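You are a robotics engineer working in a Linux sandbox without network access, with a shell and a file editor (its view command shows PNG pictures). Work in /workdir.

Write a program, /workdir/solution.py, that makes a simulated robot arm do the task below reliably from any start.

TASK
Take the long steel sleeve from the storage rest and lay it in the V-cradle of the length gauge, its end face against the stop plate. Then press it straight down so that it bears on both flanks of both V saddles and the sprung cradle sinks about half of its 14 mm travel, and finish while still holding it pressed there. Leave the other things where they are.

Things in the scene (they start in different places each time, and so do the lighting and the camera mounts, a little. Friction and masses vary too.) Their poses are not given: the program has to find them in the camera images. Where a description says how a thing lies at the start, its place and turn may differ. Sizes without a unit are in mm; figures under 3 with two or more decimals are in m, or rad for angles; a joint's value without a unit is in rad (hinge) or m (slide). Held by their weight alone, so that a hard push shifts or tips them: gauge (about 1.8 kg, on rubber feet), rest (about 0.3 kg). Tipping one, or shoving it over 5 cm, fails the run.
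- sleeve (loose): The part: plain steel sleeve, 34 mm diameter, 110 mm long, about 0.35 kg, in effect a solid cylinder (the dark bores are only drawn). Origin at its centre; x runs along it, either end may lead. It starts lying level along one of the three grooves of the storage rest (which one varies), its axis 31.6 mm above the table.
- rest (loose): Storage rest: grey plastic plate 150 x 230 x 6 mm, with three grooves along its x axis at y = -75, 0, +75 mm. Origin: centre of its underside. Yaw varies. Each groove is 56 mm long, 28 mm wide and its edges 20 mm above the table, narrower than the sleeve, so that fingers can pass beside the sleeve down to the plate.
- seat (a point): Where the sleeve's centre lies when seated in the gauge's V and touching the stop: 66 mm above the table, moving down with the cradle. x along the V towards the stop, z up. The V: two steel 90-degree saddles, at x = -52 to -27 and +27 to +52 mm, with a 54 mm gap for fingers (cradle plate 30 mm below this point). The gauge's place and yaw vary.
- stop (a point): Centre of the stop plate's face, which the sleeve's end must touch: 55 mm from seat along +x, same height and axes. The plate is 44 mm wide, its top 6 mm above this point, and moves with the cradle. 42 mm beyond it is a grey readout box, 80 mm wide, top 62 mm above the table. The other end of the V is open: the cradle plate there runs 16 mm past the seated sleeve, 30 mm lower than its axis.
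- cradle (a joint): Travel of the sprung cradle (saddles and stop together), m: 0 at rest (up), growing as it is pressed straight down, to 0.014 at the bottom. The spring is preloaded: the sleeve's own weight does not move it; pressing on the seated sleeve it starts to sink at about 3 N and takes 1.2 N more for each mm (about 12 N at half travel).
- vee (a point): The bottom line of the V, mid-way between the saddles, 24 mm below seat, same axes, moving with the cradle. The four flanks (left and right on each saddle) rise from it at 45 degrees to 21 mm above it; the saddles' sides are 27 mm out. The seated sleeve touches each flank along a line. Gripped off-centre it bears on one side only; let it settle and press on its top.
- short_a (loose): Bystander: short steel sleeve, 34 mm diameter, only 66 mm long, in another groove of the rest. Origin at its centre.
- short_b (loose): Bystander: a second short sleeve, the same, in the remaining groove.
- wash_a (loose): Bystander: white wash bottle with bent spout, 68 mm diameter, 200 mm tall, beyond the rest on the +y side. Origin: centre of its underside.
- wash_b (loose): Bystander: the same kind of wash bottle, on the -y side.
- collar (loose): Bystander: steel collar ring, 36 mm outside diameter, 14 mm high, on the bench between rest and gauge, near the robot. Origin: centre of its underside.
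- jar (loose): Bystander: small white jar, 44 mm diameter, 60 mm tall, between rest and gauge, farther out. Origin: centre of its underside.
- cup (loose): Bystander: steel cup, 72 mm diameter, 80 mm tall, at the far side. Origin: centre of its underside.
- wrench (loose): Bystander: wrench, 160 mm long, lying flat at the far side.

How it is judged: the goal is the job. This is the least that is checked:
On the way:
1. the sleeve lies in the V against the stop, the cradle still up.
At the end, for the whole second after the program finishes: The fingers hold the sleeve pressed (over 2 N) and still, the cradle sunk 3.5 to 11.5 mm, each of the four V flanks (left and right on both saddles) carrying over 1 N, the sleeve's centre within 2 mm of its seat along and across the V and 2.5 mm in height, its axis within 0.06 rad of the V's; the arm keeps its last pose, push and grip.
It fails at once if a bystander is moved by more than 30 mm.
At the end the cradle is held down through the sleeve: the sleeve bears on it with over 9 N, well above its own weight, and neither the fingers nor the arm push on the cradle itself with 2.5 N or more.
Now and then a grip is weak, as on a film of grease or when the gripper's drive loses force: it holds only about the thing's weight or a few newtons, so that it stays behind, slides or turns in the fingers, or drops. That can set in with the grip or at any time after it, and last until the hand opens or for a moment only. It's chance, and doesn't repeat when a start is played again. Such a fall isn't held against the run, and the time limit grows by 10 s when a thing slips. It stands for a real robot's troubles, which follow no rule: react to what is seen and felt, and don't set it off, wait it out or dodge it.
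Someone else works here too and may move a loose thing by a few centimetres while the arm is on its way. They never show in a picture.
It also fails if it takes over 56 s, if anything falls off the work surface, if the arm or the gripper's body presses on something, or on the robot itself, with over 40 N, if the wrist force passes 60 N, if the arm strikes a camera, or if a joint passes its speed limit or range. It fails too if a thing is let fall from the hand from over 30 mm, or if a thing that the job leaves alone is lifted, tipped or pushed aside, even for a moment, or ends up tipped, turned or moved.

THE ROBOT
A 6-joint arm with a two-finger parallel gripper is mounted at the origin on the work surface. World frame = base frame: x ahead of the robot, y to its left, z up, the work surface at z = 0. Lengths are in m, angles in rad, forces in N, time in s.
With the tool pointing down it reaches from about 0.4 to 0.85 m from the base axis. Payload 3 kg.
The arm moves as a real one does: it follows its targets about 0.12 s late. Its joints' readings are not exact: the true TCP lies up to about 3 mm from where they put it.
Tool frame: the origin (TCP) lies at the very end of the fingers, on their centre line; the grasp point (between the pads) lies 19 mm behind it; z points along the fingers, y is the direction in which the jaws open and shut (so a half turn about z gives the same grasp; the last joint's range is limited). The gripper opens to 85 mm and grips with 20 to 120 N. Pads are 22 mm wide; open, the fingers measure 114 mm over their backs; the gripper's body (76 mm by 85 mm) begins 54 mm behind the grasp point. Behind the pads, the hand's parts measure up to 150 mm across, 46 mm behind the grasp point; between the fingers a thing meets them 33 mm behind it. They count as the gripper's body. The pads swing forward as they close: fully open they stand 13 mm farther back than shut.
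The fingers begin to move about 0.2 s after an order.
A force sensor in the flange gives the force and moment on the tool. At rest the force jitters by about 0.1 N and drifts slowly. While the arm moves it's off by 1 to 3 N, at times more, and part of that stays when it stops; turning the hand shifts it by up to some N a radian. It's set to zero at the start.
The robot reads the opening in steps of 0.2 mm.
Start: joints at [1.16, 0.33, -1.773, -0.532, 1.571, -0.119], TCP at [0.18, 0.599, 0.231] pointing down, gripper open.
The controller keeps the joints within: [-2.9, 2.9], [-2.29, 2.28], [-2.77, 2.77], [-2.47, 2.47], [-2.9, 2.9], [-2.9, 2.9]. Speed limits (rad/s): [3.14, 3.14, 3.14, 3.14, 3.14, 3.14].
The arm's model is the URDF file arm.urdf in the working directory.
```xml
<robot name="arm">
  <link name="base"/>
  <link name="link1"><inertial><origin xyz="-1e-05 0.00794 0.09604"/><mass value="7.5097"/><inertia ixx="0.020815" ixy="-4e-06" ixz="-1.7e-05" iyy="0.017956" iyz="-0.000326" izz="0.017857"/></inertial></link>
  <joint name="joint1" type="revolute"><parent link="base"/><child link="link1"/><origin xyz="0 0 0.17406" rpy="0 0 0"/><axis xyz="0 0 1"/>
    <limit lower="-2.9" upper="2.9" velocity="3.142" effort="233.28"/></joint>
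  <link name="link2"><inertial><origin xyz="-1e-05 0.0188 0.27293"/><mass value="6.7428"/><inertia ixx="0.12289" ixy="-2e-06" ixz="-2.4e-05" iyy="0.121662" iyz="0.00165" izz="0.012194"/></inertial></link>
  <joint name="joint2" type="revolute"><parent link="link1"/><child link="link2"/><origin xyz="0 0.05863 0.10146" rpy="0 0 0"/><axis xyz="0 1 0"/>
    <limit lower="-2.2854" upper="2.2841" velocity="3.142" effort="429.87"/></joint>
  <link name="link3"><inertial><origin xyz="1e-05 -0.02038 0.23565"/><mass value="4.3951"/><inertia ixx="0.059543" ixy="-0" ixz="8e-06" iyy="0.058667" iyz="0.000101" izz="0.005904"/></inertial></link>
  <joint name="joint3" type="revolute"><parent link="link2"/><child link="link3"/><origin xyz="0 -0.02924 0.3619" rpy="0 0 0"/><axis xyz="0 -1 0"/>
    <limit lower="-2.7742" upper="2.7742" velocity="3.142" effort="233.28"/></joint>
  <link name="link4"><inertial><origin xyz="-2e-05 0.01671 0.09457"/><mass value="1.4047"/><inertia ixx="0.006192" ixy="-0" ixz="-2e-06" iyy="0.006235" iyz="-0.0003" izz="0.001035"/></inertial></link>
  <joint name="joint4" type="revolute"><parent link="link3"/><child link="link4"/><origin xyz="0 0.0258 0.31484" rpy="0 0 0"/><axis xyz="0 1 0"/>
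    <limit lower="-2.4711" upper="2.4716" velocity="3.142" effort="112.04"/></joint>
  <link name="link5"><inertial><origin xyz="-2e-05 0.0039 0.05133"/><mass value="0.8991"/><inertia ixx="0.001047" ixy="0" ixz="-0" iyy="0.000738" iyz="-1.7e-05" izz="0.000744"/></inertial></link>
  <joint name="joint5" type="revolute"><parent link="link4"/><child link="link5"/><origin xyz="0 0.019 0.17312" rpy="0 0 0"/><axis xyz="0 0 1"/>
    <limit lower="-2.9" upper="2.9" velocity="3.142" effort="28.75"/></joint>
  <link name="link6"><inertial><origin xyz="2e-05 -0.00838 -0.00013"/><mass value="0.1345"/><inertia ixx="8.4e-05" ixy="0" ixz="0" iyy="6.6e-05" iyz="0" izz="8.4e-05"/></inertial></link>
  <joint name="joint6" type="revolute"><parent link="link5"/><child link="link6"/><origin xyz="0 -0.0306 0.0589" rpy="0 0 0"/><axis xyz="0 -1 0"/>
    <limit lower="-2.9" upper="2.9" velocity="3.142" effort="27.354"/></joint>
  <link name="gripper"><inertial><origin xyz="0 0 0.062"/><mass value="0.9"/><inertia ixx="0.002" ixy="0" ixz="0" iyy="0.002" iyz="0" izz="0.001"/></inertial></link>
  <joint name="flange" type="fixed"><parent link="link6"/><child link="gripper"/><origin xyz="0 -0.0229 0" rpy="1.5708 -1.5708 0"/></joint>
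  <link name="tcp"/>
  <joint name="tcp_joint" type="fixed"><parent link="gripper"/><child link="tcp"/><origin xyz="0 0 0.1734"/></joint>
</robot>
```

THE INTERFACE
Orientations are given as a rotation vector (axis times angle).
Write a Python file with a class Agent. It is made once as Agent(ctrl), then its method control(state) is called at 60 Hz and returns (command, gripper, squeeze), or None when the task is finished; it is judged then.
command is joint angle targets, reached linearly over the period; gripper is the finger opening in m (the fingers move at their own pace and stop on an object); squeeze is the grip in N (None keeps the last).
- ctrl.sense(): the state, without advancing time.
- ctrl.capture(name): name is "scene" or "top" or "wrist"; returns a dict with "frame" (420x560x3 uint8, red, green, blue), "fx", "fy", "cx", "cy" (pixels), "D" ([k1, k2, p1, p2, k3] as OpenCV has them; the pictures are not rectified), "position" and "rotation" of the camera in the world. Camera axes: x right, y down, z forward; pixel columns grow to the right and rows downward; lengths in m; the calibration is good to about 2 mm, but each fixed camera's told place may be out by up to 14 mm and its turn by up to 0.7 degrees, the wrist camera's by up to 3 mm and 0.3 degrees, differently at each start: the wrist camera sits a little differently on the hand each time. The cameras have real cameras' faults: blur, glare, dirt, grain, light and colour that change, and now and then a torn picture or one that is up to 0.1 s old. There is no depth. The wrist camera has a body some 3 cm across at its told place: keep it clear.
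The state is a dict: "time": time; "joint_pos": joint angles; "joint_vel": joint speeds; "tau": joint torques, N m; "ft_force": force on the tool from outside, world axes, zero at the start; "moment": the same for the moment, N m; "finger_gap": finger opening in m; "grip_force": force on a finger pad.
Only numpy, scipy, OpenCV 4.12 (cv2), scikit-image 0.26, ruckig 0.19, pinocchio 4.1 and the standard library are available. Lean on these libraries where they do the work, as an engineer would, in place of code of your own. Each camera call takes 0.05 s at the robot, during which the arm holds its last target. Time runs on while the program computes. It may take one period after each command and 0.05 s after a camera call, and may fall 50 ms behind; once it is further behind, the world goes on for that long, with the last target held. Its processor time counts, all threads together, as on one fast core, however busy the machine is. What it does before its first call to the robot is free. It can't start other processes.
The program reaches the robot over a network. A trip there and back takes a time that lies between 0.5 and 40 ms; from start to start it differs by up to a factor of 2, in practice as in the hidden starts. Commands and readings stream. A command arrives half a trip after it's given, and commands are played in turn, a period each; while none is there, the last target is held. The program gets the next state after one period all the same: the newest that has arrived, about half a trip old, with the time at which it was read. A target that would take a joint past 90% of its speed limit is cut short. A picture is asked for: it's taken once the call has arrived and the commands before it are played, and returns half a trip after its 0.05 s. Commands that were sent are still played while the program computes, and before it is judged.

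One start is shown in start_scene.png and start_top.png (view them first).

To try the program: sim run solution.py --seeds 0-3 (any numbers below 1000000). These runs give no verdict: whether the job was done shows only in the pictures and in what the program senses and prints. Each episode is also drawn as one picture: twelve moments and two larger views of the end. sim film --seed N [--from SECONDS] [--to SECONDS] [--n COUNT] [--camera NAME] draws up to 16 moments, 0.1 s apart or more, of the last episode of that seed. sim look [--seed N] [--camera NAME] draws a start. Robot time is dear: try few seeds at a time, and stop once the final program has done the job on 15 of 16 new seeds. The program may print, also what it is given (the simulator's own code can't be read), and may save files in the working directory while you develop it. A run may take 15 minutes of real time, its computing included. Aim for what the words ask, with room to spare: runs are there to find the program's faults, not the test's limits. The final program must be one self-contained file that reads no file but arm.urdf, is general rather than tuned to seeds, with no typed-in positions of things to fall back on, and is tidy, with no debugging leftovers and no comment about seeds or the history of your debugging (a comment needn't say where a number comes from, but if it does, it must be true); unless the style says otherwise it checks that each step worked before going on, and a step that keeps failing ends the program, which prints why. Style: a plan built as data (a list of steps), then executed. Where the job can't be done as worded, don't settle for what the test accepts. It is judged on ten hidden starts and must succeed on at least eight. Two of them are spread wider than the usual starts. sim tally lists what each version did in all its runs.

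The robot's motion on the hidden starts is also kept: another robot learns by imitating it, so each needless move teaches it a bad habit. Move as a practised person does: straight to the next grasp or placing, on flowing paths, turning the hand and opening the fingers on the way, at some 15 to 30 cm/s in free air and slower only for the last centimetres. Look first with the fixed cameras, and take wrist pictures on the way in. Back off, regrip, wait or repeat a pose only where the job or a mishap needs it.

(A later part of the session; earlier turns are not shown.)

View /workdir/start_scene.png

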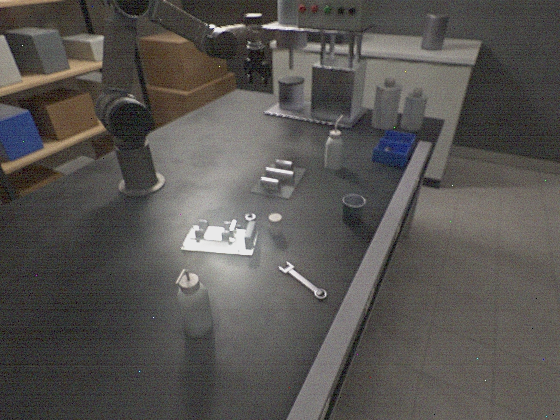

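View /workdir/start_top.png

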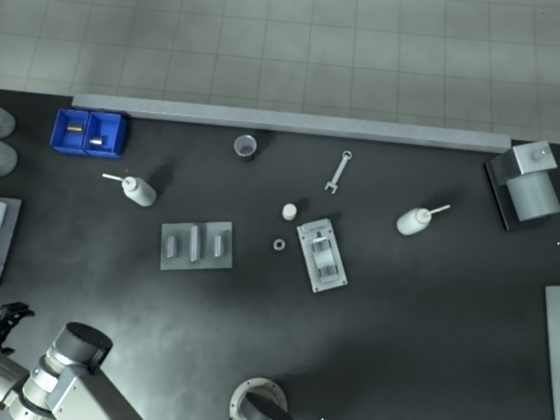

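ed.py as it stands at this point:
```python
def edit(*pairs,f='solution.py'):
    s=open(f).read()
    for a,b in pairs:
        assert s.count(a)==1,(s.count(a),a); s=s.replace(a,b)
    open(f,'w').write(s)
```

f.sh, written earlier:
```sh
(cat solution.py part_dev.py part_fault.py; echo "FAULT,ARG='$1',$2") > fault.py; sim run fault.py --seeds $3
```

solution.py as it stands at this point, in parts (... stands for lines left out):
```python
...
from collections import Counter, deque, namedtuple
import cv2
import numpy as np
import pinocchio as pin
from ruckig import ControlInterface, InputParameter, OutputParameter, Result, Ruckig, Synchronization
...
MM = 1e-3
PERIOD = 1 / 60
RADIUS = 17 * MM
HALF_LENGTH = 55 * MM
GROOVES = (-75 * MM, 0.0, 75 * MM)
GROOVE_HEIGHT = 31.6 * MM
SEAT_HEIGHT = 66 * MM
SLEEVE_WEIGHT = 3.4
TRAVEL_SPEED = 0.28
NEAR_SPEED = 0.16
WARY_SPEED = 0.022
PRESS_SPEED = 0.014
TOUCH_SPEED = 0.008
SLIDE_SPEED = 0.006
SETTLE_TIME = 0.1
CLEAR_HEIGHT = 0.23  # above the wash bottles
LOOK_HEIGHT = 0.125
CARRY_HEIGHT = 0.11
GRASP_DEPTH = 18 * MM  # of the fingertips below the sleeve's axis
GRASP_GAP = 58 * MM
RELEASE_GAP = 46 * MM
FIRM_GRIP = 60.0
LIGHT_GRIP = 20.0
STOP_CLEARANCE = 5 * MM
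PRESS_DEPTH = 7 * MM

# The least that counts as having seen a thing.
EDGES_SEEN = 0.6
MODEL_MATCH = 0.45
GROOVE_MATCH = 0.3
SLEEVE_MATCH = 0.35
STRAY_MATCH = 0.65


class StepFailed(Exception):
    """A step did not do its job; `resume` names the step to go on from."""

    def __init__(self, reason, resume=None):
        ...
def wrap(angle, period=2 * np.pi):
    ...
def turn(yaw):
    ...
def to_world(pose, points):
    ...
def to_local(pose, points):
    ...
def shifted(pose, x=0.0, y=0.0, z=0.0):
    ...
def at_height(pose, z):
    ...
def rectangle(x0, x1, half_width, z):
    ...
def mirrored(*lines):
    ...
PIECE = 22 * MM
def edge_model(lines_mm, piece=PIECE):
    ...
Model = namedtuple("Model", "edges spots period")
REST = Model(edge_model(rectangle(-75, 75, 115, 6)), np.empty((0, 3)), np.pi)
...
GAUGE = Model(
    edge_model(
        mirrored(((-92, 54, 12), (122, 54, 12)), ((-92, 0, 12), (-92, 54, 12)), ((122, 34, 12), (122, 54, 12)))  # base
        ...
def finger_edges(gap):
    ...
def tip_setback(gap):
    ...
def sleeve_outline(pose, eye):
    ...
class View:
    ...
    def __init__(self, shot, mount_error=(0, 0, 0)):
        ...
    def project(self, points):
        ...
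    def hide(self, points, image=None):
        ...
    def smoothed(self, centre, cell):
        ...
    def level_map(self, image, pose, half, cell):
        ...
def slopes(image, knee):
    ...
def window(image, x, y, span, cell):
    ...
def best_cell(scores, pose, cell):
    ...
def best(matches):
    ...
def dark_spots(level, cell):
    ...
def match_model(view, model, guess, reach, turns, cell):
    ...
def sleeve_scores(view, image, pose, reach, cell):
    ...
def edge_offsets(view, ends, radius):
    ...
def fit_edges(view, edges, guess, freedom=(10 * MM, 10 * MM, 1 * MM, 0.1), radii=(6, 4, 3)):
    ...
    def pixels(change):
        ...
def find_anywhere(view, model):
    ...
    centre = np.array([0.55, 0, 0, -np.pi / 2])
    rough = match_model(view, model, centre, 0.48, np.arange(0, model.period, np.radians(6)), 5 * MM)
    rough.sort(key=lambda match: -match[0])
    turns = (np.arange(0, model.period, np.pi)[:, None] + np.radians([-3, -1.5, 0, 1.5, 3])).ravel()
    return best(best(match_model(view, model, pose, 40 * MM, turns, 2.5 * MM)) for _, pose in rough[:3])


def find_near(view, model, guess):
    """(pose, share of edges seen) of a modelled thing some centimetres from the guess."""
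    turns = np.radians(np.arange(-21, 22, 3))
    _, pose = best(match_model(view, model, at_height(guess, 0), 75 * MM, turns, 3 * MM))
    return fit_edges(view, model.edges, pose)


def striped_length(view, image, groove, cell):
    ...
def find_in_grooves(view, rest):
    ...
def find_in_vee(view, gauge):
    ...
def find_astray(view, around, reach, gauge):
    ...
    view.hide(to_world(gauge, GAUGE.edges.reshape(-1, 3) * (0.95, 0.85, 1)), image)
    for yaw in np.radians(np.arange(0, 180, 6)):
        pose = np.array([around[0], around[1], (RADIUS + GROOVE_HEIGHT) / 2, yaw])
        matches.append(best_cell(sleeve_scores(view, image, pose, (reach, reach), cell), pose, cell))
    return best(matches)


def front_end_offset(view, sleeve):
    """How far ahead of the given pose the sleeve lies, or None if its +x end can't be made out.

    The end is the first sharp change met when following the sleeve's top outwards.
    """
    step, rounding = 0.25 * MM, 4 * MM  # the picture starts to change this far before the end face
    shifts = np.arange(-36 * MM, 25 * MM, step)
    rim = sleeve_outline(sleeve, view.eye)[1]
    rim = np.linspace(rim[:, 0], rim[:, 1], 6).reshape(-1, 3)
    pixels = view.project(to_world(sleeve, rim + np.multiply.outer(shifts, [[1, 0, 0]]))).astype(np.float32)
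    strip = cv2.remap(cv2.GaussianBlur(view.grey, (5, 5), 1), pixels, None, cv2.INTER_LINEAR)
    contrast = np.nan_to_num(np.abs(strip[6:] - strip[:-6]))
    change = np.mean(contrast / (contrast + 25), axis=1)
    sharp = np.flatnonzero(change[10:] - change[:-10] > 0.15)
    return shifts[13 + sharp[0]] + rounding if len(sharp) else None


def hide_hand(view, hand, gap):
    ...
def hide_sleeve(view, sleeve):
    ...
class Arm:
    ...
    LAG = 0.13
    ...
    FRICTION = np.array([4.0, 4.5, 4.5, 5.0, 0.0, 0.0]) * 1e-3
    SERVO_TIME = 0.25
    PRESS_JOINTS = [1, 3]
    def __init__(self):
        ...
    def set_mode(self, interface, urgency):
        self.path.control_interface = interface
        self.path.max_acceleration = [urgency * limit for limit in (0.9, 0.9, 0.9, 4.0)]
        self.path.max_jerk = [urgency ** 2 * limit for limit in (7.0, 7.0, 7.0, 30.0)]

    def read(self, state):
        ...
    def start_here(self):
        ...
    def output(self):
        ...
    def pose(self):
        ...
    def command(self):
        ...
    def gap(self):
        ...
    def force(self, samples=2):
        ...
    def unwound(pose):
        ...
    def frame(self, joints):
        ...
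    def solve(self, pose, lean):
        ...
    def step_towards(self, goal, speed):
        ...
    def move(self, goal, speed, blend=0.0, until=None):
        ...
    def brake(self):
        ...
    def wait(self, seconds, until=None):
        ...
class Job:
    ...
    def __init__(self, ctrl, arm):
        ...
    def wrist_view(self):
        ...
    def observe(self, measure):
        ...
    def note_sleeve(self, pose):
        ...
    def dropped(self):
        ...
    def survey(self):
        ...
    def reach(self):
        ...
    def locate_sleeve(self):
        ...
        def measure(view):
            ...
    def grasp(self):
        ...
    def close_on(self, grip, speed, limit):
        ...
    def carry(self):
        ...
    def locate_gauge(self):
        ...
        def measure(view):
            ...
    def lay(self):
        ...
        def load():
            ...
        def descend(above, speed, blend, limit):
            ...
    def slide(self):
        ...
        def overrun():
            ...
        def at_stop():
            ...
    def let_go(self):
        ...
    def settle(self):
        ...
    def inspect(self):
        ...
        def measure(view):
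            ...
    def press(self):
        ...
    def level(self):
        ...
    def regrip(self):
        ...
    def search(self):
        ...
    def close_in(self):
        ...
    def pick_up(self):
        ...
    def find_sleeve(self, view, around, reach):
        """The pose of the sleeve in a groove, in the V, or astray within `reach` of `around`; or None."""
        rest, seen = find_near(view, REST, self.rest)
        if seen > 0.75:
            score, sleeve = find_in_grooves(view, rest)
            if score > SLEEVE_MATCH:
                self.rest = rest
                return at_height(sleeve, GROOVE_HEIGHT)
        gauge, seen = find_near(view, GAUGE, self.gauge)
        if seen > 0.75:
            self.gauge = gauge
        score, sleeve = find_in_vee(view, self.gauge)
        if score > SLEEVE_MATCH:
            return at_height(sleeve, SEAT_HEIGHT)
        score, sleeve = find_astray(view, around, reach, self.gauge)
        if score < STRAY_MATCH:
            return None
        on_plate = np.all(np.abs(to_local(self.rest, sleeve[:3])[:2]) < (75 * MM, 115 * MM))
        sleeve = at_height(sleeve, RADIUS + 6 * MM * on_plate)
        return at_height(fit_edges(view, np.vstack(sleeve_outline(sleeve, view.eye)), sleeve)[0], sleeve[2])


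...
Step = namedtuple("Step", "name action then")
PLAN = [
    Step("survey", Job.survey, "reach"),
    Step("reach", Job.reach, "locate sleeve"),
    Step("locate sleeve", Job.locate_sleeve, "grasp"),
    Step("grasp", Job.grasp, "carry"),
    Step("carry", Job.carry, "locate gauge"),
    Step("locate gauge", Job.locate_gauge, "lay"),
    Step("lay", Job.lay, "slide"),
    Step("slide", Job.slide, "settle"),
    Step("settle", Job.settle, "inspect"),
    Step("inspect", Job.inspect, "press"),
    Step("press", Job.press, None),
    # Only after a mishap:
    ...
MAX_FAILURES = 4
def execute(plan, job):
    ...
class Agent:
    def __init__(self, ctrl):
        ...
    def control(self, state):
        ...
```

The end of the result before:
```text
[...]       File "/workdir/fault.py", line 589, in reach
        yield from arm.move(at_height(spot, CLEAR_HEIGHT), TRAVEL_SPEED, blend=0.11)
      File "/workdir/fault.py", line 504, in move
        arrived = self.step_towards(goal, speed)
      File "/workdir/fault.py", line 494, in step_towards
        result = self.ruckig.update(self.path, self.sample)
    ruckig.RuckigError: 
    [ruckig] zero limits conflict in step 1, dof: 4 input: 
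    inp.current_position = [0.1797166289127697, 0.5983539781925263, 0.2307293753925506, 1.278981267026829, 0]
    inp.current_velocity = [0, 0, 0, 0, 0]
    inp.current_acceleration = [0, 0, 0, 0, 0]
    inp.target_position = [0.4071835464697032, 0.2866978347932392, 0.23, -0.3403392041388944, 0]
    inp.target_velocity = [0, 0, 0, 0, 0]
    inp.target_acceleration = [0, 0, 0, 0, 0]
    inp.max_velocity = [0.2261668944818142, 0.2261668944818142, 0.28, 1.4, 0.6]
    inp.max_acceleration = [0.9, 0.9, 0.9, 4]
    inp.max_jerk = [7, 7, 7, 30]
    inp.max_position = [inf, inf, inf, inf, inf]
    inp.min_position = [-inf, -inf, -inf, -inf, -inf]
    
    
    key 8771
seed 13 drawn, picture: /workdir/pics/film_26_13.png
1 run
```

```bash
cd /workdir; python - <<'E'
from ed import edit
edit(("(0.9, 0.9, 0.9, 4.0)","(0.9, 0.9, 0.9, 4.0, 2.0)"),("(7.0, 7.0, 7.0, 30.0)","(7.0, 7.0, 7.0, 30.0, 15.0)"),
("SLEEVE_MATCH = 0.35\nSTRAY_MATCH = 0.65","VEE_MATCH = 0.15\nSTRAY_MATCH = 0.71"),
("            if score > SLEEVE_MATCH:\n                self.rest","            if score > GROOVE_MATCH:\n                self.rest"),("score > SLEEVE_MATCH","score > VEE_MATCH"))
E
cat > fuzz.py <<'E'
from solution import *
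rng=np.random.default_rng(0);bad=0;vm=0;em=0;n=0
for ep in range(500):
    a=Arm();a.read(dict(joint_pos=np.array([1.16,.33,-1.773,-.532,1.571,-.119]),ft_force=np.zeros(3)))
    try:
        for k in range(14):
            if k%7==0:
                r,b=rng.uniform(.37,.8),rng.uniform(-.7,.7);g=np.array([r*np.cos(b),r*np.sin(b),rng.uniform(.01,.23),rng.uniform(-1,1)]);sp=.28;bl=rng.choice([0,.05,.11])
            else:
                sp=rng.choice([.006,.022,.07,.16]);g=shifted(g,*(rng.normal(0,sp*.15,3)*rng.integers(0,2,3)));g[2]=max(g[2],.005);bl=rng.choice([0,.002,.01])
                if np.linalg.norm((g-a.command)[:3])>.03:sp=.28
            q=a.joints
            for _ in a.move(g,sp,bl): vm=max(vm,abs(a.joints-q).max()*60);q=a.joints
            n+=1;em=max(em,np.linalg.norm(a.frame(a.joints).translation-a.command[:3]))
            if rng.random()<.2:
                for i,_ in enumerate(a.brake()): assert i<60
    except Exception as e: bad+=1;print(str(e)[:900]) if bad<3 else 0
print(n,bad,vm,em)
E
python fuzz.py; wc -l solution.py; sh f.sh drop .97 13;  sh f.sh drop .5 14
```

```bash
cd /workdir; sed -n '1,60p;395,925p' solution.py
```

```text

[ruckig] error in step 2 in dof: 3 for t sync: 0.000000 input: 
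inp.current_position = [0.7015738147617429, -0.03618064090227948, 0.1627367178217461, -0.8830023032445212, 0]
inp.current_velocity = [0, 0, -1.734723475976807e-18, 3.255967048703219e-17, 0]
inp.current_acceleration = [0, 0, 0, -4.058993794643428e-16, 0]
inp.target_position = [0.7015738147617429, -0.03618064090227948, 0.1627367178217461, -0.8830023032445212, 0]
inp.target_velocity = [0, 0, 0, 0, 0]
inp.target_acceleration = [0, 0, 0, 0, 0]
inp.max_velocity = [0.004242640687119285, 0.004242640687119285, 0.006, 1.4, 0.6]
inp.max_acceleration = [0.9, 0.9, 0.9, 4, 2]
inp.max_jerk = [7, 7, 7, 30, 15]
inp.max_position = [inf, inf, inf, inf, inf]
inp.min_position = [-inf, -inf, -inf, -inf, -inf]


[ruckig] error in step 2 in dof: 3 for t sync: 0.000000 input: 
inp.current_position = [0.7144482473095496, 0.1013006785910129, 0.004999999999999998, -0.8390987612516572, 0]
inp.current_velocity = [-7.589415207398531e-19, 1.084202172485504e-19, -5.204170427930421e-18, 1.537435908209425e-16, 0]
inp.current_acceleration = [0, 0, 0, -4.440892098500626e-16, 0]
inp.target_position = [0.7144482473095496, 0.1013006785910129, 0.005, -0.8390987612516572, 0]
inp.target_velocity = [0, 0, 0, 0, 0]
inp.target_acceleration = [0, 0, 0, 0, 0]
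inp.max_velocity = [0.01555634918610405, 0.01555634918610405, 0.022, 1.4, 0.6]
inp.max_acceleration = [0.9, 0.9, 0.9, 4, 2]
inp.max_jerk = [7, 7, 7, 30, 15]
inp.max_position = [inf, inf, inf, inf, inf]
inp.min_position = [-inf, -inf, -inf, -inf, -inf]

6979 3 94.54513639620737 0.08371827537543666
922 solution.py
seed 13: ran (22.25 s, 0.62 s of it while the program computed)
  peaks (forces smoothed over 0.04 s; joint_speed as a share of its limit): {'wrist_N': 12.1, 'joint_speed': 0.32}; upsets: ['gauge was moved 32 mm at 5.3 s']
  printed:
    2.6 locate sleeve pics 2 [ 419.6  264.1   31.6 -349.2] -1.6
    3.8 grasp pics 0 [ -0.5  -0.3 -18. ] [-0.5 -1.4  2. ]
    6.5 locate gauge pics 2 [ 508.3 -199.9    0.5 -255.3] [-24.9   0.   18. ]
    6.5 lay pics 0 [  5.6  45.4 128. ] [-0.1  0.4  0.2]
    'lay' failed: the sleeve slipped out of the fingers.
    8.1 search pics 1 [ 576.5  -24.7   17.  -324.6]
    9.8 close in pics 3 [ 576.8  -22.    17.  -271.5]
    14.9 pick up pics 0 [  0.5  -0.6 -11.7] 0.0
    16.6 locate gauge pics 2 [ 509.4 -198.1    2.1 -270.1] [ 0.6  0.  11.7]
    18.0 lay pics 0 [-4.7 -0.1 64.5] [-1.8 -0.1  5.9]
    18.5 slide pics 0 [-0.4 -0.9 64.7] [-8.4  3.   6.4]
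    19.7 inspect pics 2 [ 509.6 -198.1    2.8 -269.1] [-0.2  0.  66. ]
    20.9 press pics 0 [ 0.1  0.  74.4] [-3.5 -0.6 11.7]
    Done: the sleeve lies against the stop and is held pressed.
    key 8771
seed 13 drawn, picture: /workdir/pics/film_27_13.png
1 run
seed 14: ran (21.41 s, 0.53 s of it while the program computed)
  peaks (forces smoothed over 0.04 s; joint_speed as a share of its limit): {'wrist_N': 11.75, 'joint_speed': 0.56}
  printed:
    3.1 locate sleeve pics 2 [ 407.4  103.7   31.6 -301.1] -0.9
    4.3 grasp pics 0 [ -1.4  -0.3 -18.1] [-2.4  3.9  7. ]
    'carry' failed: the sleeve slipped out of the fingers.
    7.6 search pics 1 [ 456.2 -180.4   17.   394. ]
    8.9 close in pics 4 [ 452.9 -173.1   17.   376.2]
    14.1 pick up pics 0 [ 0.1 -2.8 -7.5] -0.3141592653589793
    15.7 locate gauge pics 2 [ 451.3 -260.4    1.2  378.2] [1.5 0.  7.5]
    17.1 lay pics 0 [-4.5 -0.3 64.3] [-1.7  5.5  7.4]
    17.8 slide pics 0 [-0.3 -0.  64.4] [-10.   -0.4   6.2]
    18.8 inspect pics 2 [ 451.4 -260.4    1.9  377.2] [-0.7  0.  66. ]
    20.1 press pics 0 [ 0.2 -0.  75.1] [-3.   2.8 11.7]
    Done: the sleeve lies against the stop and is held pressed.
    key 66870
seed 14 drawn, picture: /workdir/pics/film_28_14.png
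1 run
```

```text
"""Lay the long sleeve in the length gauge, against the stop, and hold it pressed down.

The top camera finds the rest and the gauge roughly, the wrist camera finds them exactly, and
the force sensor finds the V, the stop and the cradle's travel. PLAN lists the steps.

A pose is (x, y, z, yaw) in the world. The tool points down, its x axis along the yaw.
"""
from collections import Counter, deque, namedtuple

import cv2
import numpy as np
import pinocchio as pin
from ruckig import ControlInterface, InputParameter, OutputParameter, Result, Ruckig, Synchronization

cv2.setNumThreads(1)

MM = 1e-3
PERIOD = 1 / 60

RADIUS = 17 * MM
HALF_LENGTH = 55 * MM
GROOVES = (-75 * MM, 0.0, 75 * MM)
GROOVE_HEIGHT = 31.6 * MM
SEAT_HEIGHT = 66 * MM
SLEEVE_WEIGHT = 3.4

TRAVEL_SPEED = 0.28
NEAR_SPEED = 0.16
WARY_SPEED = 0.022
PRESS_SPEED = 0.014
TOUCH_SPEED = 0.008
SLIDE_SPEED = 0.006
SETTLE_TIME = 0.1

CLEAR_HEIGHT = 0.23  # above the wash bottles
LOOK_HEIGHT = 0.125
CARRY_HEIGHT = 0.11
GRASP_DEPTH = 18 * MM  # of the fingertips below the sleeve's axis
GRASP_GAP = 58 * MM
RELEASE_GAP = 46 * MM
FIRM_GRIP = 60.0
LIGHT_GRIP = 20.0
STOP_CLEARANCE = 5 * MM
PRESS_DEPTH = 7 * MM

# The least that counts as having seen a thing.
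EDGES_SEEN = 0.6
MODEL_MATCH = 0.45
GROOVE_MATCH = 0.3
VEE_MATCH = 0.15
STRAY_MATCH = 0.71


class StepFailed(Exception):
    """A step did not do its job; `resume` names the step to go on from."""

    def __init__(self, reason, resume=None):
        super().__init__(reason)
        self.resume = resume


def hide_sleeve(view, sleeve):
    view.hide(to_world(sleeve, 1.04 * np.vstack(sleeve_outline(sleeve, view.eye)).reshape(-1, 3)))


# ---------------------------------------------------------------- motion

class Arm:
    """Jerk-limited motion of the tool. Its generators yield once for each control period."""

    LAG = 0.13
    # The servo error that overcomes each joint's friction, and the time in which the servo takes it over.
    FRICTION = np.array([4.0, 4.5, 4.5, 5.0, 0.0, 0.0]) * 1e-3
    SERVO_TIME = 0.25
    PRESS_JOINTS = [1, 3]

    def __init__(self):
        self.model = pin.buildModelFromUrdf("arm.urdf")
        self.data = self.model.createData()
        self.tcp = self.model.getFrameId("tcp")
        self.ruckig, self.path, self.sample = Ruckig(5, PERIOD), InputParameter(5), OutputParameter(5)
        self.set_mode(ControlInterface.Position, 1)
        level, free = Synchronization.Phase, Synchronization.No
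        self.path.per_dof_synchronization = [level, level, free, level, free]
        self.forces = deque(maxlen=12)
        self.state = self.joints = self.order = None
        self.heading, self.servo_heading = np.zeros(6), np.zeros(6)
        self.lean = 0.0  # of the hand about its x axis, taken up during the next move
        self.pressing = False
        self.opening, self.squeeze = 85 * MM, FIRM_GRIP

    def set_mode(self, interface, urgency):
        self.path.control_interface = interface
        self.path.max_acceleration = [urgency * limit for limit in (0.9, 0.9, 0.9, 4.0, 2.0)]
        self.path.max_jerk = [urgency ** 2 * limit for limit in (7.0, 7.0, 7.0, 30.0, 15.0)]

    def read(self, state):
        self.state = state
        self.forces.append(np.asarray(state["ft_force"]))
        if self.joints is None:
            self.start_here()

    def start_here(self):
        """Let the next path start from where the arm really is."""
        self.joints = np.array(self.state["joint_pos"])
        self.path.current_position = [*self.unwound(self.pose), self.lean]
        self.path.current_velocity = self.path.current_acceleration = [0.0] * 5

    def output(self):
        """This period's command. A joint that turns round gets a fading lead, so that it doesn't stick."""
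        self.servo_heading += (self.heading - self.servo_heading) * PERIOD / self.SERVO_TIME
        return self.joints + self.FRICTION * (self.heading - self.servo_heading), self.opening, self.squeeze

    @property
    def pose(self):
        """Where the tool is."""
        frame = self.frame(np.asarray(self.state["joint_pos"]))
        return np.append(frame.translation, np.arctan2(frame.rotation[1, 0], frame.rotation[0, 0]))

    @property
    def command(self):
        """Where the tool was last told to be."""
        return np.array(self.path.current_position[:4])

    @property
    def gap(self):
        return self.state["finger_gap"]

    def force(self, samples=2):
        """The mean of the latest force readings along the hand's x, its y, and up."""
        return np.mean(list(self.forces)[-samples:], axis=0) @ turn(self.command[3])

    @staticmethod
    def unwound(pose):
        """The pose with its yaw counted so that the last joint never has to pass its limit."""
        bearing = np.arctan2(pose[1], pose[0])
        return [*pose[:3], bearing + wrap(pose[3] - bearing)]

    def frame(self, joints):
        pin.framesForwardKinematics(self.model, self.data, joints)
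        return self.data.oMf[self.tcp]

    def solve(self, pose, lean):
        """Joint angles for the pose. A press uses two joints only: the rest would move too little to slip."""
        goal, joints = pin.SE3(pin.rpy.rpyToMatrix(np.pi + lean, 0, pose[3]), pose[:3]), self.joints.copy()
        rows, used = (3, self.PRESS_JOINTS) if self.pressing else (6, slice(None))
        for _ in range(2):
            J = pin.computeFrameJacobian(self.model, self.data, joints, self.tcp)[:rows, used]
            error = pin.log(self.frame(joints).actInv(goal)).vector[:rows]
            joints[used] += J.T @ np.linalg.solve(J @ J.T + 1e-5 * np.eye(rows), error)
        return np.clip(joints, self.model.lowerPositionLimit + 0.03, self.model.upperPositionLimit - 0.03)

    def step_towards(self, goal, speed):
        """Advance the command by one period; true once it has arrived."""
        if self.order != (*goal, self.lean, speed):
            self.order = (*goal, self.lean, speed)
            way = np.abs(goal[:2] - self.command[:2]) + 1e-9
            self.path.target_position = [*self.unwound(goal), self.lean]
            self.path.max_velocity = [speed * way.max() / np.linalg.norm(way)] * 2 + [speed, 1.4, 0.6]
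        result = self.ruckig.update(self.path, self.sample)
        self.sample.pass_to_input(self.path)
        joints = self.solve(self.command, self.path.current_position[4])
        self.heading = np.clip(self.heading + (joints - self.joints) / 3e-4, -1, 1)
        self.joints = joints
        return result == Result.Finished

    def move(self, goal, speed, blend=0.0, until=None):
        """Go to the goal, or to within `blend` of it. True if `until` cut the move short."""
        while True:
            arrived = self.step_towards(goal, speed)
            yield
            if until and until():
                return True
            if arrived or np.linalg.norm(goal[:3] - self.command[:3]) < blend:
                return False

    def brake(self):
        self.set_mode(ControlInterface.Velocity, 2.5)
        yield from self.move(self.command, TRAVEL_SPEED)
        self.set_mode(ControlInterface.Position, 1)

    def wait(self, seconds, until=None):
        """Hold still. True if `until` cut the wait short."""
        for _ in range(round(seconds / PERIOD)):
            if until and until():
                return True
            yield
        return False


# ---------------------------------------------------------------- the job

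class Job:
    """The steps, and what is known of the scene. A step raises StepFailed if it didn't work."""

    def __init__(self, ctrl, arm):
        self.ctrl, self.arm = ctrl, arm
        self.home = self.rest = self.gauge = self.sleeve = None
        self.mount_error = None  # of the wrist camera, across the jaws
        self.held = np.zeros(3)  # the sleeve's centre in the hand's frame
        self.hanging = np.zeros(3)  # the force reading while the held sleeve touches nothing
        self.stop_felt = False

    def wrist_view(self):
        shot = self.ctrl.capture("wrist")
        self.arm.read(self.ctrl.sense())
        hand, gap = self.arm.pose, self.arm.gap
        if self.mount_error is None:
            fingers, seen = fit_edges(View(shot), finger_edges(gap), hand, (4 * MM, 4 * MM, MM, 0.002), (10, 6, 3))
            error = to_local(hand, fingers[:3])[1]
            if seen > 0.55 and abs(error) < 5 * MM:
                self.mount_error = error
        view = View(shot, turn(hand[3]) @ (0, self.mount_error or 0, 0))
        hide_hand(view, hand, gap)
        return view

    def observe(self, measure):
        """The pose on which two wrist pictures agree, or None. A single one may be stale, torn or dazzled."""
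        earlier = []
        for _ in range(7):
            pose = measure(self.wrist_view())
            if pose is None:
                continue
            if any(np.linalg.norm(pose[:2] - other[:2]) < 2 * MM and abs(wrap(pose[3] - other[3], np.pi)) < 0.02
                   for other in earlier):
                return pose
            earlier.append(pose)
        return None

    def note_sleeve(self, pose):
        """Remember where the sleeve lies, taking as its front the end that points away from the robot."""
        bearing = np.arctan2(pose[1], pose[0])
        self.sleeve = np.append(pose[:3], bearing + wrap(pose[3] - bearing, np.pi))

    def dropped(self):
        return self.arm.gap < 2 * RADIUS - 5 * MM

    def survey(self):
        """Find the rest, the groove with the long sleeve, and the gauge with the top camera."""
        view = View(self.ctrl.capture("top"))
        rest_score, self.rest = find_anywhere(view, REST)
        gauge_score, self.gauge = find_anywhere(view, GAUGE)
        yield
        if min(rest_score, gauge_score) < MODEL_MATCH:
            raise StepFailed("the top camera doesn't show the rest and the gauge")
        self.note_sleeve(find_in_grooves(view, self.rest)[1])
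        self.home = self.arm.command

    def reach(self):
        """Go to where the wrist camera sees the whole rest, passing over the bottles."""
        arm = self.arm
        spot = shifted(at_height(self.sleeve, LOOK_HEIGHT), -30 * MM, to_local(self.sleeve, self.rest[:3])[1] / 3)
        arm.opening = GRASP_GAP
        if np.linalg.norm(spot[:2] - arm.command[:2]) > 0.15:
            yield from arm.move(at_height(spot, CLEAR_HEIGHT), TRAVEL_SPEED, blend=0.11)
        yield from arm.move(spot, TRAVEL_SPEED)
        yield from arm.wait(SETTLE_TIME)

    def locate_sleeve(self):
        """Find the rest, which gives the groove's line, and the sleeve's place along it."""
        def measure(view):
            rest, seen = find_near(view, REST, self.rest)
            if seen < EDGES_SEEN:
                return None
            self.rest = rest
            score, sleeve = find_in_grooves(view, rest)
            return sleeve if score > GROOVE_MATCH else None

        sleeve = self.observe(measure)
        yield
        if sleeve is None:
            raise StepFailed("the long sleeve isn't seen in a groove", "search")
        self.note_sleeve(at_height(sleeve, GROOVE_HEIGHT))

    def grasp(self):
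        """Take the sleeve from its groove, by the middle."""
        arm = self.arm
        arm.opening = GRASP_GAP
        yield from arm.move(shifted(self.sleeve, z=RADIUS + 8 * MM), TRAVEL_SPEED, blend=22 * MM)
        yield from self.close_on(shifted(self.sleeve, z=-GRASP_DEPTH), NEAR_SPEED, limit=8)

    def close_on(self, grip, speed, limit):
        """Lower the open fingers past the sleeve, unless they meet a force above the limit, and grip it."""
        arm = self.arm
        arm.squeeze = FIRM_GRIP
        free = arm.force(8)
        if (yield from arm.move(grip, speed, speed * 0.03, lambda: (arm.force() - free)[2] > limit)):
            grip = at_height(grip, arm.pose[2] + 1 * MM)
            yield from arm.brake()
            if grip[2] > self.sleeve[2] - 2 * MM:
                raise StepFailed("the fingers met something beside the sleeve", "search")
        arm.opening = 0
        yield from arm.move(grip, NEAR_SPEED)
        yield from arm.wait(1.0, until=lambda: arm.state["grip_force"] > 0.7 * FIRM_GRIP or self.dropped())
        if abs(arm.gap - 2 * RADIUS) > 5 * MM:
            raise StepFailed("the fingers didn't close on the sleeve", "search")
        if arm.state["grip_force"] < 0.3 * FIRM_GRIP:
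            yield from self.let_go()
            arm.opening = 0
            if not (yield from arm.wait(1.0, until=lambda: arm.state["grip_force"] > 0.3 * FIRM_GRIP)):
                raise StepFailed("the grip is weak", "search")
        self.held = np.array([0, 0, self.sleeve[2] - arm.pose[2]])

    def carry(self):
        """Lift the sleeve and take it to where the wrist camera sees the gauge's far end."""
        arm = self.arm
        start = arm.command
        spot = at_height(shifted(self.gauge, 8 * MM), CARRY_HEIGHT)
        lost = yield from arm.move(at_height(start, CARRY_HEIGHT), TRAVEL_SPEED, 50 * MM, self.dropped)
        arm.lean = 0.0
        if (lost or (yield from arm.move(spot, TRAVEL_SPEED, until=self.dropped))
                or (yield from arm.wait(SETTLE_TIME, self.dropped))):
            stayed = self.sleeve[2] == GROOVE_HEIGHT and np.linalg.norm(arm.pose[:2] - start[:2]) < 20 * MM
            arm.opening = GRASP_GAP
            yield from arm.brake()
            raise StepFailed("the sleeve slipped out of the fingers", "reach" if stayed else "search")

    def locate_gauge(self):
        """Find the gauge, and the sleeve's end in the hand, in the same pictures."""
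        offsets = []

        def measure(view):
            sleeve = shifted(self.arm.pose, z=self.held[2])
            offsets.append(front_end_offset(view, sleeve) or 0)
            hide_sleeve(view, shifted(sleeve, offsets[-1]))
            gauge, seen = find_near(view, GAUGE, self.gauge)
            return gauge if seen > EDGES_SEEN else None

        gauge = self.observe(measure)
        if gauge is None:
            yield from self.arm.move(shifted(self.arm.command, 10 * MM, 0, 40 * MM), NEAR_SPEED)
            yield from self.arm.wait(SETTLE_TIME)
            raise StepFailed("the gauge isn't seen under the hand")
        self.gauge, self.held[0] = gauge, np.median(offsets)

    def lay(self):
        """Lower the sleeve, a little short of the stop, until the V starts to take its weight."""
        arm = self.arm
        landing = at_height(shifted(self.gauge, -self.held[0] - STOP_CLEARANCE), SEAT_HEIGHT - self.held[2])
        self.hanging = arm.force(8)

        def load():
            return (arm.force() - self.hanging)[2]

        def descend(above, speed, blend, limit):
            return arm.move(shifted(landing, z=above), speed, blend, lambda: load() > limit or self.dropped())

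        touched = ((yield from descend(22 * MM, NEAR_SPEED, 7 * MM, 5.0))
                   or (yield from descend(1 * MM, 0.07, 2 * MM, 3.5))
                   or (yield from descend(-10 * MM, TOUCH_SPEED, 0, 2.5)))
        early = arm.pose[2] - landing[2]
        yield from arm.brake()
        if self.dropped():
            raise StepFailed("the sleeve slipped out of the fingers", "search")
        if not touched:
            raise StepFailed("the V wasn't felt", "carry")
        if early > 5 * MM:
            raise StepFailed("the sleeve touched too early", "level")

    def slide(self):
        """Slide the sleeve along the V until it meets the stop."""
        arm = self.arm
        seated = at_height(shifted(self.gauge, -self.held[0]), arm.command[2] + 1.2 * MM)

        def overrun():
            return to_local(seated, arm.pose[:3])[0]

        def at_stop():
            ahead, _, up = arm.force() - self.hanging
            push = -ahead - 0.45 * max(up, 0)  # beyond the V's friction
            return push > (2.0 if overrun() > -2 * MM else 4.5)

        if not (yield from arm.move(seated, WARY_SPEED, 1.5 * MM, at_stop)):
            yield from arm.move(shifted(seated, 10 * MM), SLIDE_SPEED, until=lambda: at_stop() or overrun() > 4 * MM)
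        self.stop_felt = at_stop() and overrun() > -2 * MM
        arm.opening = RELEASE_GAP
        yield from arm.brake()

    def let_go(self):
        self.arm.opening = RELEASE_GAP
        if not (yield from self.arm.wait(1.5, until=lambda: self.arm.gap > 2 * RADIUS + 1 * MM)):
            raise StepFailed("the fingers didn't open")

    def settle(self):
        """Let the sleeve settle in the V, and bring the fingertips above its middle."""
        yield from self.let_go()
        above = SEAT_HEIGHT + RADIUS + 6 * MM
        yield from self.arm.move(at_height(self.arm.command, above), NEAR_SPEED, blend=30 * MM)
        yield from self.arm.move(at_height(self.gauge, above), NEAR_SPEED, blend=3 * MM)
        self.arm.opening = 0
        yield from self.arm.move(at_height(self.gauge, above), NEAR_SPEED)
        yield from self.arm.wait(SETTLE_TIME)

    def inspect(self):
        """While the fingers shut, see that the sleeve lies against the stop."""
        def measure(view):
            unmasked = view.grey.copy()
            hide_sleeve(view, shifted(self.gauge, z=SEAT_HEIGHT))
            gauge, seen = find_near(view, GAUGE, self.gauge)
            view.grey = unmasked
            offset = front_end_offset(view, shifted(gauge, z=SEAT_HEIGHT))
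            if seen < EDGES_SEEN or offset is None:
                return None
            self.gauge = gauge
            return shifted(gauge, offset, 0, SEAT_HEIGHT)

        sleeve = self.observe(measure)
        yield
        if sleeve is None:
            raise StepFailed("the sleeve isn't seen in the V", "search")
        self.sleeve = sleeve
        gap = -to_local(self.gauge, sleeve[:3])[0]
        if gap > (2.4 if self.stop_felt else 1.4) * MM:
            yield from self.let_go()
            raise StepFailed(f"the sleeve lies {gap / MM:.1f} mm from the stop", "regrip")

    def press(self):
        """Press on the sleeve's top with the shut fingers until the cradle is half-way down."""
        arm = self.arm
        above = at_height(self.gauge, arm.command[2])
        if np.linalg.norm(above[:2] - arm.command[:2]) > 3 * MM:
            yield from arm.move(above, NEAR_SPEED)
            yield from arm.wait(2 * SETTLE_TIME)
        if not (yield from arm.wait(1.5, until=lambda: arm.gap < 12 * MM)):
            raise StepFailed("the fingers didn't shut", "settle")
        free = arm.force(6)
        arm.start_here()
        arm.pressing = True
        bottom = at_height(arm.command, SEAT_HEIGHT + RADIUS - 14 * MM)
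        yield from arm.move(bottom, PRESS_SPEED, until=lambda: (arm.force(1) - free)[2] > 2.5)
        top = arm.pose[2]
        yield from arm.move(bottom, PRESS_SPEED, until=lambda: (
            top - arm.pose[2] > PRESS_DEPTH - PRESS_SPEED * arm.LAG or (arm.force() - free)[2] > 16))
        yield from arm.brake()
        yield from arm.wait(0.3)
        arm.pressing = False
        depth, (along, across, up) = top - arm.pose[2], arm.force(6) - free
        if abs(depth - PRESS_DEPTH) > 2.5 * MM or not 8 < up < 17 or np.hypot(along, across) > 0.7 * up:
            raise StepFailed(f"the press went {depth / MM:.1f} mm deep with {up:.1f} N, "
                             f"and {np.hypot(along, across):.1f} N sideways", "settle")

    def level(self):
        """After an early touch: try again if the gauge has moved, or else set the shifted sleeve down."""
        arm = self.arm
        yield from arm.wait(2 * SETTLE_TIME)
        view = self.wrist_view()
        hide_sleeve(view, shifted(arm.pose, *self.held))
        gauge, seen = find_near(view, GAUGE, self.gauge)
        if seen > EDGES_SEEN and np.linalg.norm(gauge[:2] - self.gauge[:2]) > 5 * MM:
            self.gauge = gauge
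            raise StepFailed("the gauge has moved", "carry")
        arm.squeeze, self.stop_felt = LIGHT_GRIP, False
        yield from arm.move(shifted(arm.command, -STOP_CLEARANCE), WARY_SPEED)
        yield from arm.move(at_height(arm.command, SEAT_HEIGHT - GRASP_DEPTH), WARY_SPEED,
                            until=lambda: (arm.force() - self.hanging)[2] > 9)
        yield from arm.move(shifted(arm.pose, z=3 * MM), WARY_SPEED)

    def regrip(self):
        """Take the sleeve by its middle where it lies in the V, to slide it once more."""
        arm = self.arm
        offset = to_local(self.gauge, self.sleeve[:3])[0]
        x = max(offset, -12 * MM)  # the fingers have to fit between the saddles
        self.sleeve = at_height(shifted(self.gauge, x), SEAT_HEIGHT)
        self.hanging = arm.force(6) - (0, 0, SLEEVE_WEIGHT)
        yield from arm.move(at_height(self.sleeve, SEAT_HEIGHT + RADIUS + 6 * MM), NEAR_SPEED, blend=2 * MM)
        yield from self.close_on(shifted(self.sleeve, z=-GRASP_DEPTH), 2 * WARY_SPEED, limit=4)
        self.held[0] = max(offset - x, -10 * MM)

    def search(self):
        """Look for a sleeve that isn't where it should be: from above the spot, or else with the top camera."""
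        arm = self.arm
        yield from self.let_go()
        yield from arm.move(at_height(arm.command, CLEAR_HEIGHT), TRAVEL_SPEED, blend=0.14)
        arm.opening, arm.lean = GRASP_GAP, 0.0
        yield from arm.move(at_height(arm.command, CLEAR_HEIGHT), TRAVEL_SPEED)
        yield from arm.wait(2 * SETTLE_TIME)
        sleeve = self.find_sleeve(self.wrist_view(), arm.pose, 0.26)
        if sleeve is None:
            yield from arm.move(self.home, TRAVEL_SPEED)
            sleeve = self.find_sleeve(View(self.ctrl.capture("top")), (self.rest + self.gauge) / 2, 0.4)
        if sleeve is None or not 0.36 < np.hypot(*sleeve[:2]) < 0.85:
            raise StepFailed("the sleeve is nowhere in reach")
        self.note_sleeve(sleeve)
        return "reach" if sleeve[2] == GROOVE_HEIGHT else None

    def close_in(self):
        """See from nearby where the stray sleeve has come to rest."""
        arm = self.arm
        spot = at_height(shifted(self.sleeve, -20 * MM), LOOK_HEIGHT + 20 * MM)
        yield from arm.move(at_height(spot, CLEAR_HEIGHT), TRAVEL_SPEED, blend=0.08)
        yield from arm.move(spot, TRAVEL_SPEED)
        yield from arm.wait(SETTLE_TIME)
        sleeve = self.observe(lambda view: self.find_sleeve(view, self.sleeve, 0.12))
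        if sleeve is None:
            raise StepFailed("the sleeve isn't lying still where it was seen", "search")
        self.note_sleeve(sleeve)
        return {SEAT_HEIGHT: "regrip", GROOVE_HEIGHT: "grasp"}.get(sleeve[2])

    def pick_up(self):
        """Feel down to a stray sleeve, leaning the hand away from the gauge if it lies beside it."""
        arm = self.arm
        x, y, _ = to_local(self.gauge, self.sleeve[:3])
        arm.opening, depth = RELEASE_GAP + 6 * MM, 12 * MM
        if abs(y) < 0.1 and -0.1 < x < 0.16:
            gauge_side = np.sign(to_local(self.sleeve, shifted(self.gauge, x)[:3])[1])
            arm.lean, depth = np.radians(18) * gauge_side, 8 * MM
        grip = shifted(self.sleeve, 0, depth * np.sin(arm.lean), -depth)
        yield from arm.move(at_height(grip, 85 * MM), NEAR_SPEED)
        yield from arm.wait(3 * SETTLE_TIME)
        yield from self.close_on(grip, WARY_SPEED, limit=3.5)

    def find_sleeve(self, view, around, reach):
        """The pose of the sleeve in a groove, in the V, or astray within `reach` of `around`; or None."""
        rest, seen = find_near(view, REST, self.rest)
        if seen > 0.75:
            score, sleeve = find_in_grooves(view, rest)
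            if score > GROOVE_MATCH:
                self.rest = rest
                return at_height(sleeve, GROOVE_HEIGHT)
        gauge, seen = find_near(view, GAUGE, self.gauge)
        if seen > 0.75:
            self.gauge = gauge
        score, sleeve = find_in_vee(view, self.gauge)
        if score > VEE_MATCH:
            return at_height(sleeve, SEAT_HEIGHT)
        score, sleeve = find_astray(view, around, reach, self.gauge)
        if score < STRAY_MATCH:
            return None
        on_plate = np.all(np.abs(to_local(self.rest, sleeve[:3])[:2]) < (75 * MM, 115 * MM))
        sleeve = at_height(sleeve, RADIUS + 6 * MM * on_plate)
        return at_height(fit_edges(view, np.vstack(sleeve_outline(sleeve, view.eye)), sleeve)[0], sleeve[2])


# A step is followed by the one named in `then`, unless it returns or raises the name of another.
Step = namedtuple("Step", "name action then")

PLAN = [
    Step("survey", Job.survey, "reach"),
    Step("reach", Job.reach, "locate sleeve"),
    Step("locate sleeve", Job.locate_sleeve, "grasp"),
    Step("grasp", Job.grasp, "carry"),
    Step("carry", Job.carry, "locate gauge"),
    Step("locate gauge", Job.locate_gauge, "lay"),
    Step("lay", Job.lay, "slide"),
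    Step("slide", Job.slide, "settle"),
    Step("settle", Job.settle, "inspect"),
    Step("inspect", Job.inspect, "press"),
    Step("press", Job.press, None),
    # Only after a mishap:
    Step("level", Job.level, "settle"),
    Step("regrip", Job.regrip, "slide"),
    Step("search", Job.search, "close in"),
    Step("close in", Job.close_in, "pick up"),
    Step("pick up", Job.pick_up, "carry"),
]
MAX_FAILURES = 4


def execute(plan, job):
    steps = {step.name: step for step in plan}
    failures = Counter()
    name = plan[0].name
    while name:
        step = steps[name]
        try:
            name = (yield from step.action(job)) or step.then
        except StepFailed as failure:
            failures[name] += 1
            if failures[name] == MAX_FAILURES:
                print(f"Giving up: '{name}' keeps failing: {failure}.")
                return
            print(f"'{name}' failed: {failure}.")
            name = failure.resume or name
    print("Done: the sleeve lies against the stop and is held pressed.")


class Agent:
    def __init__(self, ctrl):
        self.arm = Arm()
        self.run = execute(PLAN, Job(ctrl, self.arm))

    def control(self, state):
        self.arm.read(state)
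        try:
            next(self.run)
        except StopIteration:
            return None
        return self.arm.output()
```

```bash
cd /workdir; python - <<'E'
from ed import edit
edit(
('''        self.joints = joints
        return result == Result.Finished''','''        self.joints = joints
        if arrived:  # rounding leaves a trace of speed, from which Ruckig can't always plan
            self.path.current_velocity = self.path.current_acceleration = [0.0] * 5
        return arrived'''),
("        result = self.ruckig.update(self.path, self.sample)","        arrived = self.ruckig.update(self.path, self.sample) == Result.Finished"),
("def front_end_offset(view, sleeve):","def front_end_offset(view, sleeve, least):"),
("The end is the first sharp change met when following the sleeve's top outwards.","The end is the first sharp change met when following the sleeve's top outwards from offset `least`."),
("np.arange(-36 * MM, 25 * MM, step)","np.arange(least - 2 * rounding, 25 * MM, step)"),
("front_end_offset(view, sleeve) or 0","front_end_offset(view, sleeve, -8 * MM) or 0"),
("        self.gauge, self.held[0] = gauge, np.median(offsets)","        self.gauge = gauge\n        self.held[0] = np.clip(np.median(offsets), -3 * MM, 11 * MM)  # keeps clear of the stop and the saddles"),
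('''            unmasked = view.grey.copy()
            hide_sleeve(view, shifted(self.gauge, z=SEAT_HEIGHT))
            gauge, seen = find_near(view, GAUGE, self.gauge)
            view.grey = unmasked
            offset = front_end_offset(view, shifted(gauge, z=SEAT_HEIGHT))
''','''            seat = shifted(self.gauge, z=SEAT_HEIGHT)
            offset = front_end_offset(view, seat, -8 * MM if self.stop_felt else -26 * MM)
            hide_sleeve(view, seat)
            gauge, seen = find_near(view, GAUGE, self.gauge, reach=12 * MM)
'''),
("            return shifted(gauge, offset, 0, SEAT_HEIGHT)","            return shifted(seat, offset)"),
("def find_near(view, model, guess):","def find_near(view, model, guess, reach=75 * MM):"),("at_height(guess, 0), 75 * MM,","at_height(guess, 0), reach,"),("some centimetres from the guess","within `reach` of the guess"),
('''RADIUS - 14 * MM)
''','''RADIUS - 14 * MM)
        bottom[:2] *= 1 - 0.6 * MM / np.hypot(*bottom[:2])  # under load the arm gives a little outwards
'''),
("        if seen > 0.75:\n            score","        if seen > EDGES_SURE:\n            score"),("if seen > 0.75:","if seen > EDGES_SURE:"),("EDGES_SEEN = 0.6\n","EDGES_SEEN = 0.6\nEDGES_SURE = 0.75  # for a thing that may be out of view\n"))
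E
sed -i 's/uniform(.37,.8),rng.uniform(-.7,.7)/uniform(.44,.76),rng.uniform(-.6,.6)/' fuzz.py; python fuzz.py; python - <<'E'
from solution import *
np.set_printoptions(precision=2,suppress=True)
for z in (.01,.05,.12,.23):
  for r in (.28,.31,.34,.37,.4,.8,.83,.85):
    a=Arm();a.read(dict(joint_pos=np.array([1.16,.33,-1.773,-.532,1.571,-.119]),ft_force=np.zeros(3)))
    for g in (.55,r):
        for _ in a.move(np.array([g,0,z,0]),.28):pass
    e=np.linalg.norm(a.frame(a.joints).translation-a.command[:3])
    if e>1e-4 or r==.34:print(z,r,round(e,4),a.joints)
E
cat solution.py part_dev.py > dev.py; sim run dev.py --seeds 15-19 | grep -v drawn
```

```text
7000 0 2.303156554985142 0.06843081334304486
0.01 0.28 0.2369 [-0.27  1.81 -2.74 -2.44  1.57 -0.27]
0.01 0.31 0.0646 [-0.24  1.24 -2.74 -2.44  1.57 -0.24]
0.01 0.34 0.0529 [-0.22  0.96 -2.74 -2.25  1.57 -0.22]
0.01 0.37 0.0088 [-0.2   0.82 -2.74 -2.01  1.57 -0.2 ]
0.05 0.28 0.4228 [-0.27  2.25 -2.74 -2.44  1.57 -0.27]
0.05 0.31 0.1183 [-0.24  0.8  -2.74 -2.22  1.57 -0.24]
0.05 0.34 0.0732 [-0.22  0.6  -2.74 -1.91  1.57 -0.22]
0.05 0.37 0.0198 [-0.2   0.53 -2.74 -1.74  1.57 -0.2 ]
0.12 0.28 0.1282 [-0.27 -0.37 -2.74 -1.01  1.57 -0.27]
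0.12 0.31 0.0866 [-0.24 -0.18 -2.74 -1.13  1.57 -0.24]
0.12 0.34 0.0377 [-0.22 -0.06 -2.74 -1.17  1.57 -0.22]
0.23 0.34 0.0 [-0.22 -0.55 -2.54 -0.42  1.57 -0.22]
seed 15: ran (12.37 s, 0.29 s of it while the program computed)
  peaks (forces smoothed over 0.04 s; joint_speed as a share of its limit): {'wrist_N': 11.68, 'joint_speed': 0.29}
  printed:
    3.4 locate sleeve pics 2 [ 540.    61.2   31.6 -111.9] 2.3
    4.7 grasp pics 0 [  0.1  -0.1 -17.7] [-0.9 -6.7  5.3]
    6.7 locate gauge pics 2 [ 578.7 -222.1    1.3 5780.6] [ 3.9  0.  17.7]
    8.1 lay pics 0 [-4.6 -0.  65.1] [-1.7 -2.   5.9]
    8.7 slide pics 0 [-0.5  0.  65. ] [-9.1 -2.8  6.7]
    9.7 inspect pics 2 [ 579.1 -221.9    2.2 5777.4] [ 1.3 -0.  66. ]
    11.1 press pics 0 [-0.3 -0.2 75.3] [-2.4 -0.2 12.2]
    Done: the sleeve lies against the stop and is held pressed.
    key 85150
seed 16: ran (12.42 s, 0.33 s of it while the program computed)
  peaks (forces smoothed over 0.04 s; joint_speed as a share of its limit): {'wrist_N': 12.3, 'joint_speed': 0.28}; upsets: ['gauge was moved 20 mm at 5.4 s']
  printed:
    3.1 locate sleeve pics 2 [540.7 182.5  31.6 243.5] 0.3
    4.4 grasp pics 0 [  0.1   0.2 -17.7] [-2.2  4.4  5.1]
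    6.6 locate gauge pics 2 [ 559.3 -134.3    1.  -176.5] [ 2.6  0.  17.7]
    8.0 lay pics 0 [-4.5 -0.2 65.4] [-0.7 -3.3  5.5]
    8.7 slide pics 0 [ 0.7 -0.2 65.4] [-8.4 -3.4  6.1]
    9.8 inspect pics 2 [ 559.3 -134.6    2.2 -176.7] [ 0.8 -0.2 66. ]
    11.1 press pics 0 [ 0.   0.5 75.2] [-2.5  0.7 12.9]
    Done: the sleeve lies against the stop and is held pressed.
    key 17483
seed 17: ran (13.19 s, 0.38 s of it while the program computed)
  peaks (forces smoothed over 0.04 s; joint_speed as a share of its limit): {'wrist_N': 12.01, 'joint_speed': 0.26}
  printed:
    2.6 locate sleeve pics 2 [495.5 353.   31.6  74. ] 0.4
    3.9 grasp pics 0 [ -0.7   0.1 -18.2] [-0.4 -2.9  0.2]
    6.8 locate gauge pics 2 [ 578.7 -180.4    2.2 -155.8] [ 1.3  0.  18.2]
    8.3 lay pics 0 [-4.3 -0.  64.2] [-1.   2.   6.3]
    9.5 slide pics 0 [ 2.1 -1.5 64.1] [-5.5  8.3  6.9]
    10.5 inspect pics 2 [ 579.4 -180.7    2.3 -161.8] [-0.5 -0.3 66. ]
    11.9 press pics 0 [-1.  -1.1 75.1] [-1.6  0.4 11.8]
    Done: the sleeve lies against the stop and is held pressed.
    key 1170
seed 18: ran (12.75 s, 0.36 s of it while the program computed)
  peaks (forces smoothed over 0.04 s; joint_speed as a share of its limit): {'wrist_N': 11.15, 'joint_speed': 0.29}; upsets: ['gauge was moved 35 mm at 5.9 s']
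  printed:
    3.4 locate sleeve pics 2 [538.1 102.5  31.6  49.2] -0.5
    4.6 grasp pics 0 [  0.1   0.1 -17.7] [-1.1  4.   5.1]
    6.9 locate gauge pics 2 [ 518.6 -213.8    0.8 -468.3] [ 4.1  0.  17.7]
    8.2 lay pics 0 [-4.8 -0.2 65.7] [-1.7 -4.   5.5]
    9.1 slide pics 0 [ 1.2 -0.4 65.6] [-7.1 -0.6  5.1]
    10.1 inspect pics 2 [ 518.2 -214.2    1.9 -468.2] [ 1.5 -0.  66.2]
    11.4 press pics 0 [ 0.1  1.1 75.4] [-1.2 -0.4 11.2]
    Done: the sleeve lies against the stop and is held pressed.
    key 95757
seed 19: ran (12.87 s, 0.31 s of it while the program computed)
  peaks (forces smoothed over 0.04 s; joint_speed as a share of its limit): {'wrist_N': 12.23, 'joint_speed': 0.23}
  printed:
    3.0 locate sleeve pics 2 [557.8 290.5  31.6  18.5] 1.3
    4.2 grasp pics 0 [  0.5  -0.7 -17.8] [-0.8 -2.   0.8]
    6.9 locate gauge pics 2 [ 580.8 -183.5    1.1 -500.7] [ 1.8  0.  17.8]
    8.3 lay pics 0 [-4.7  0.1 65.3] [-1.8 -4.1  6. ]
    9.2 slide pics 0 [ 1.6 -0.2 65.3] [-6.8 -1.   4.5]
    10.2 inspect pics 2 [ 582.1 -184.3    1.9 -493.3] [ 0.3 -0.  66. ]
    11.6 press pics 0 [-1.6 -0.1 75.6] [-2.3  0.1 13.3]
    Done: the sleeve lies against the stop and is held pressed.
    key 42610
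5 run
```

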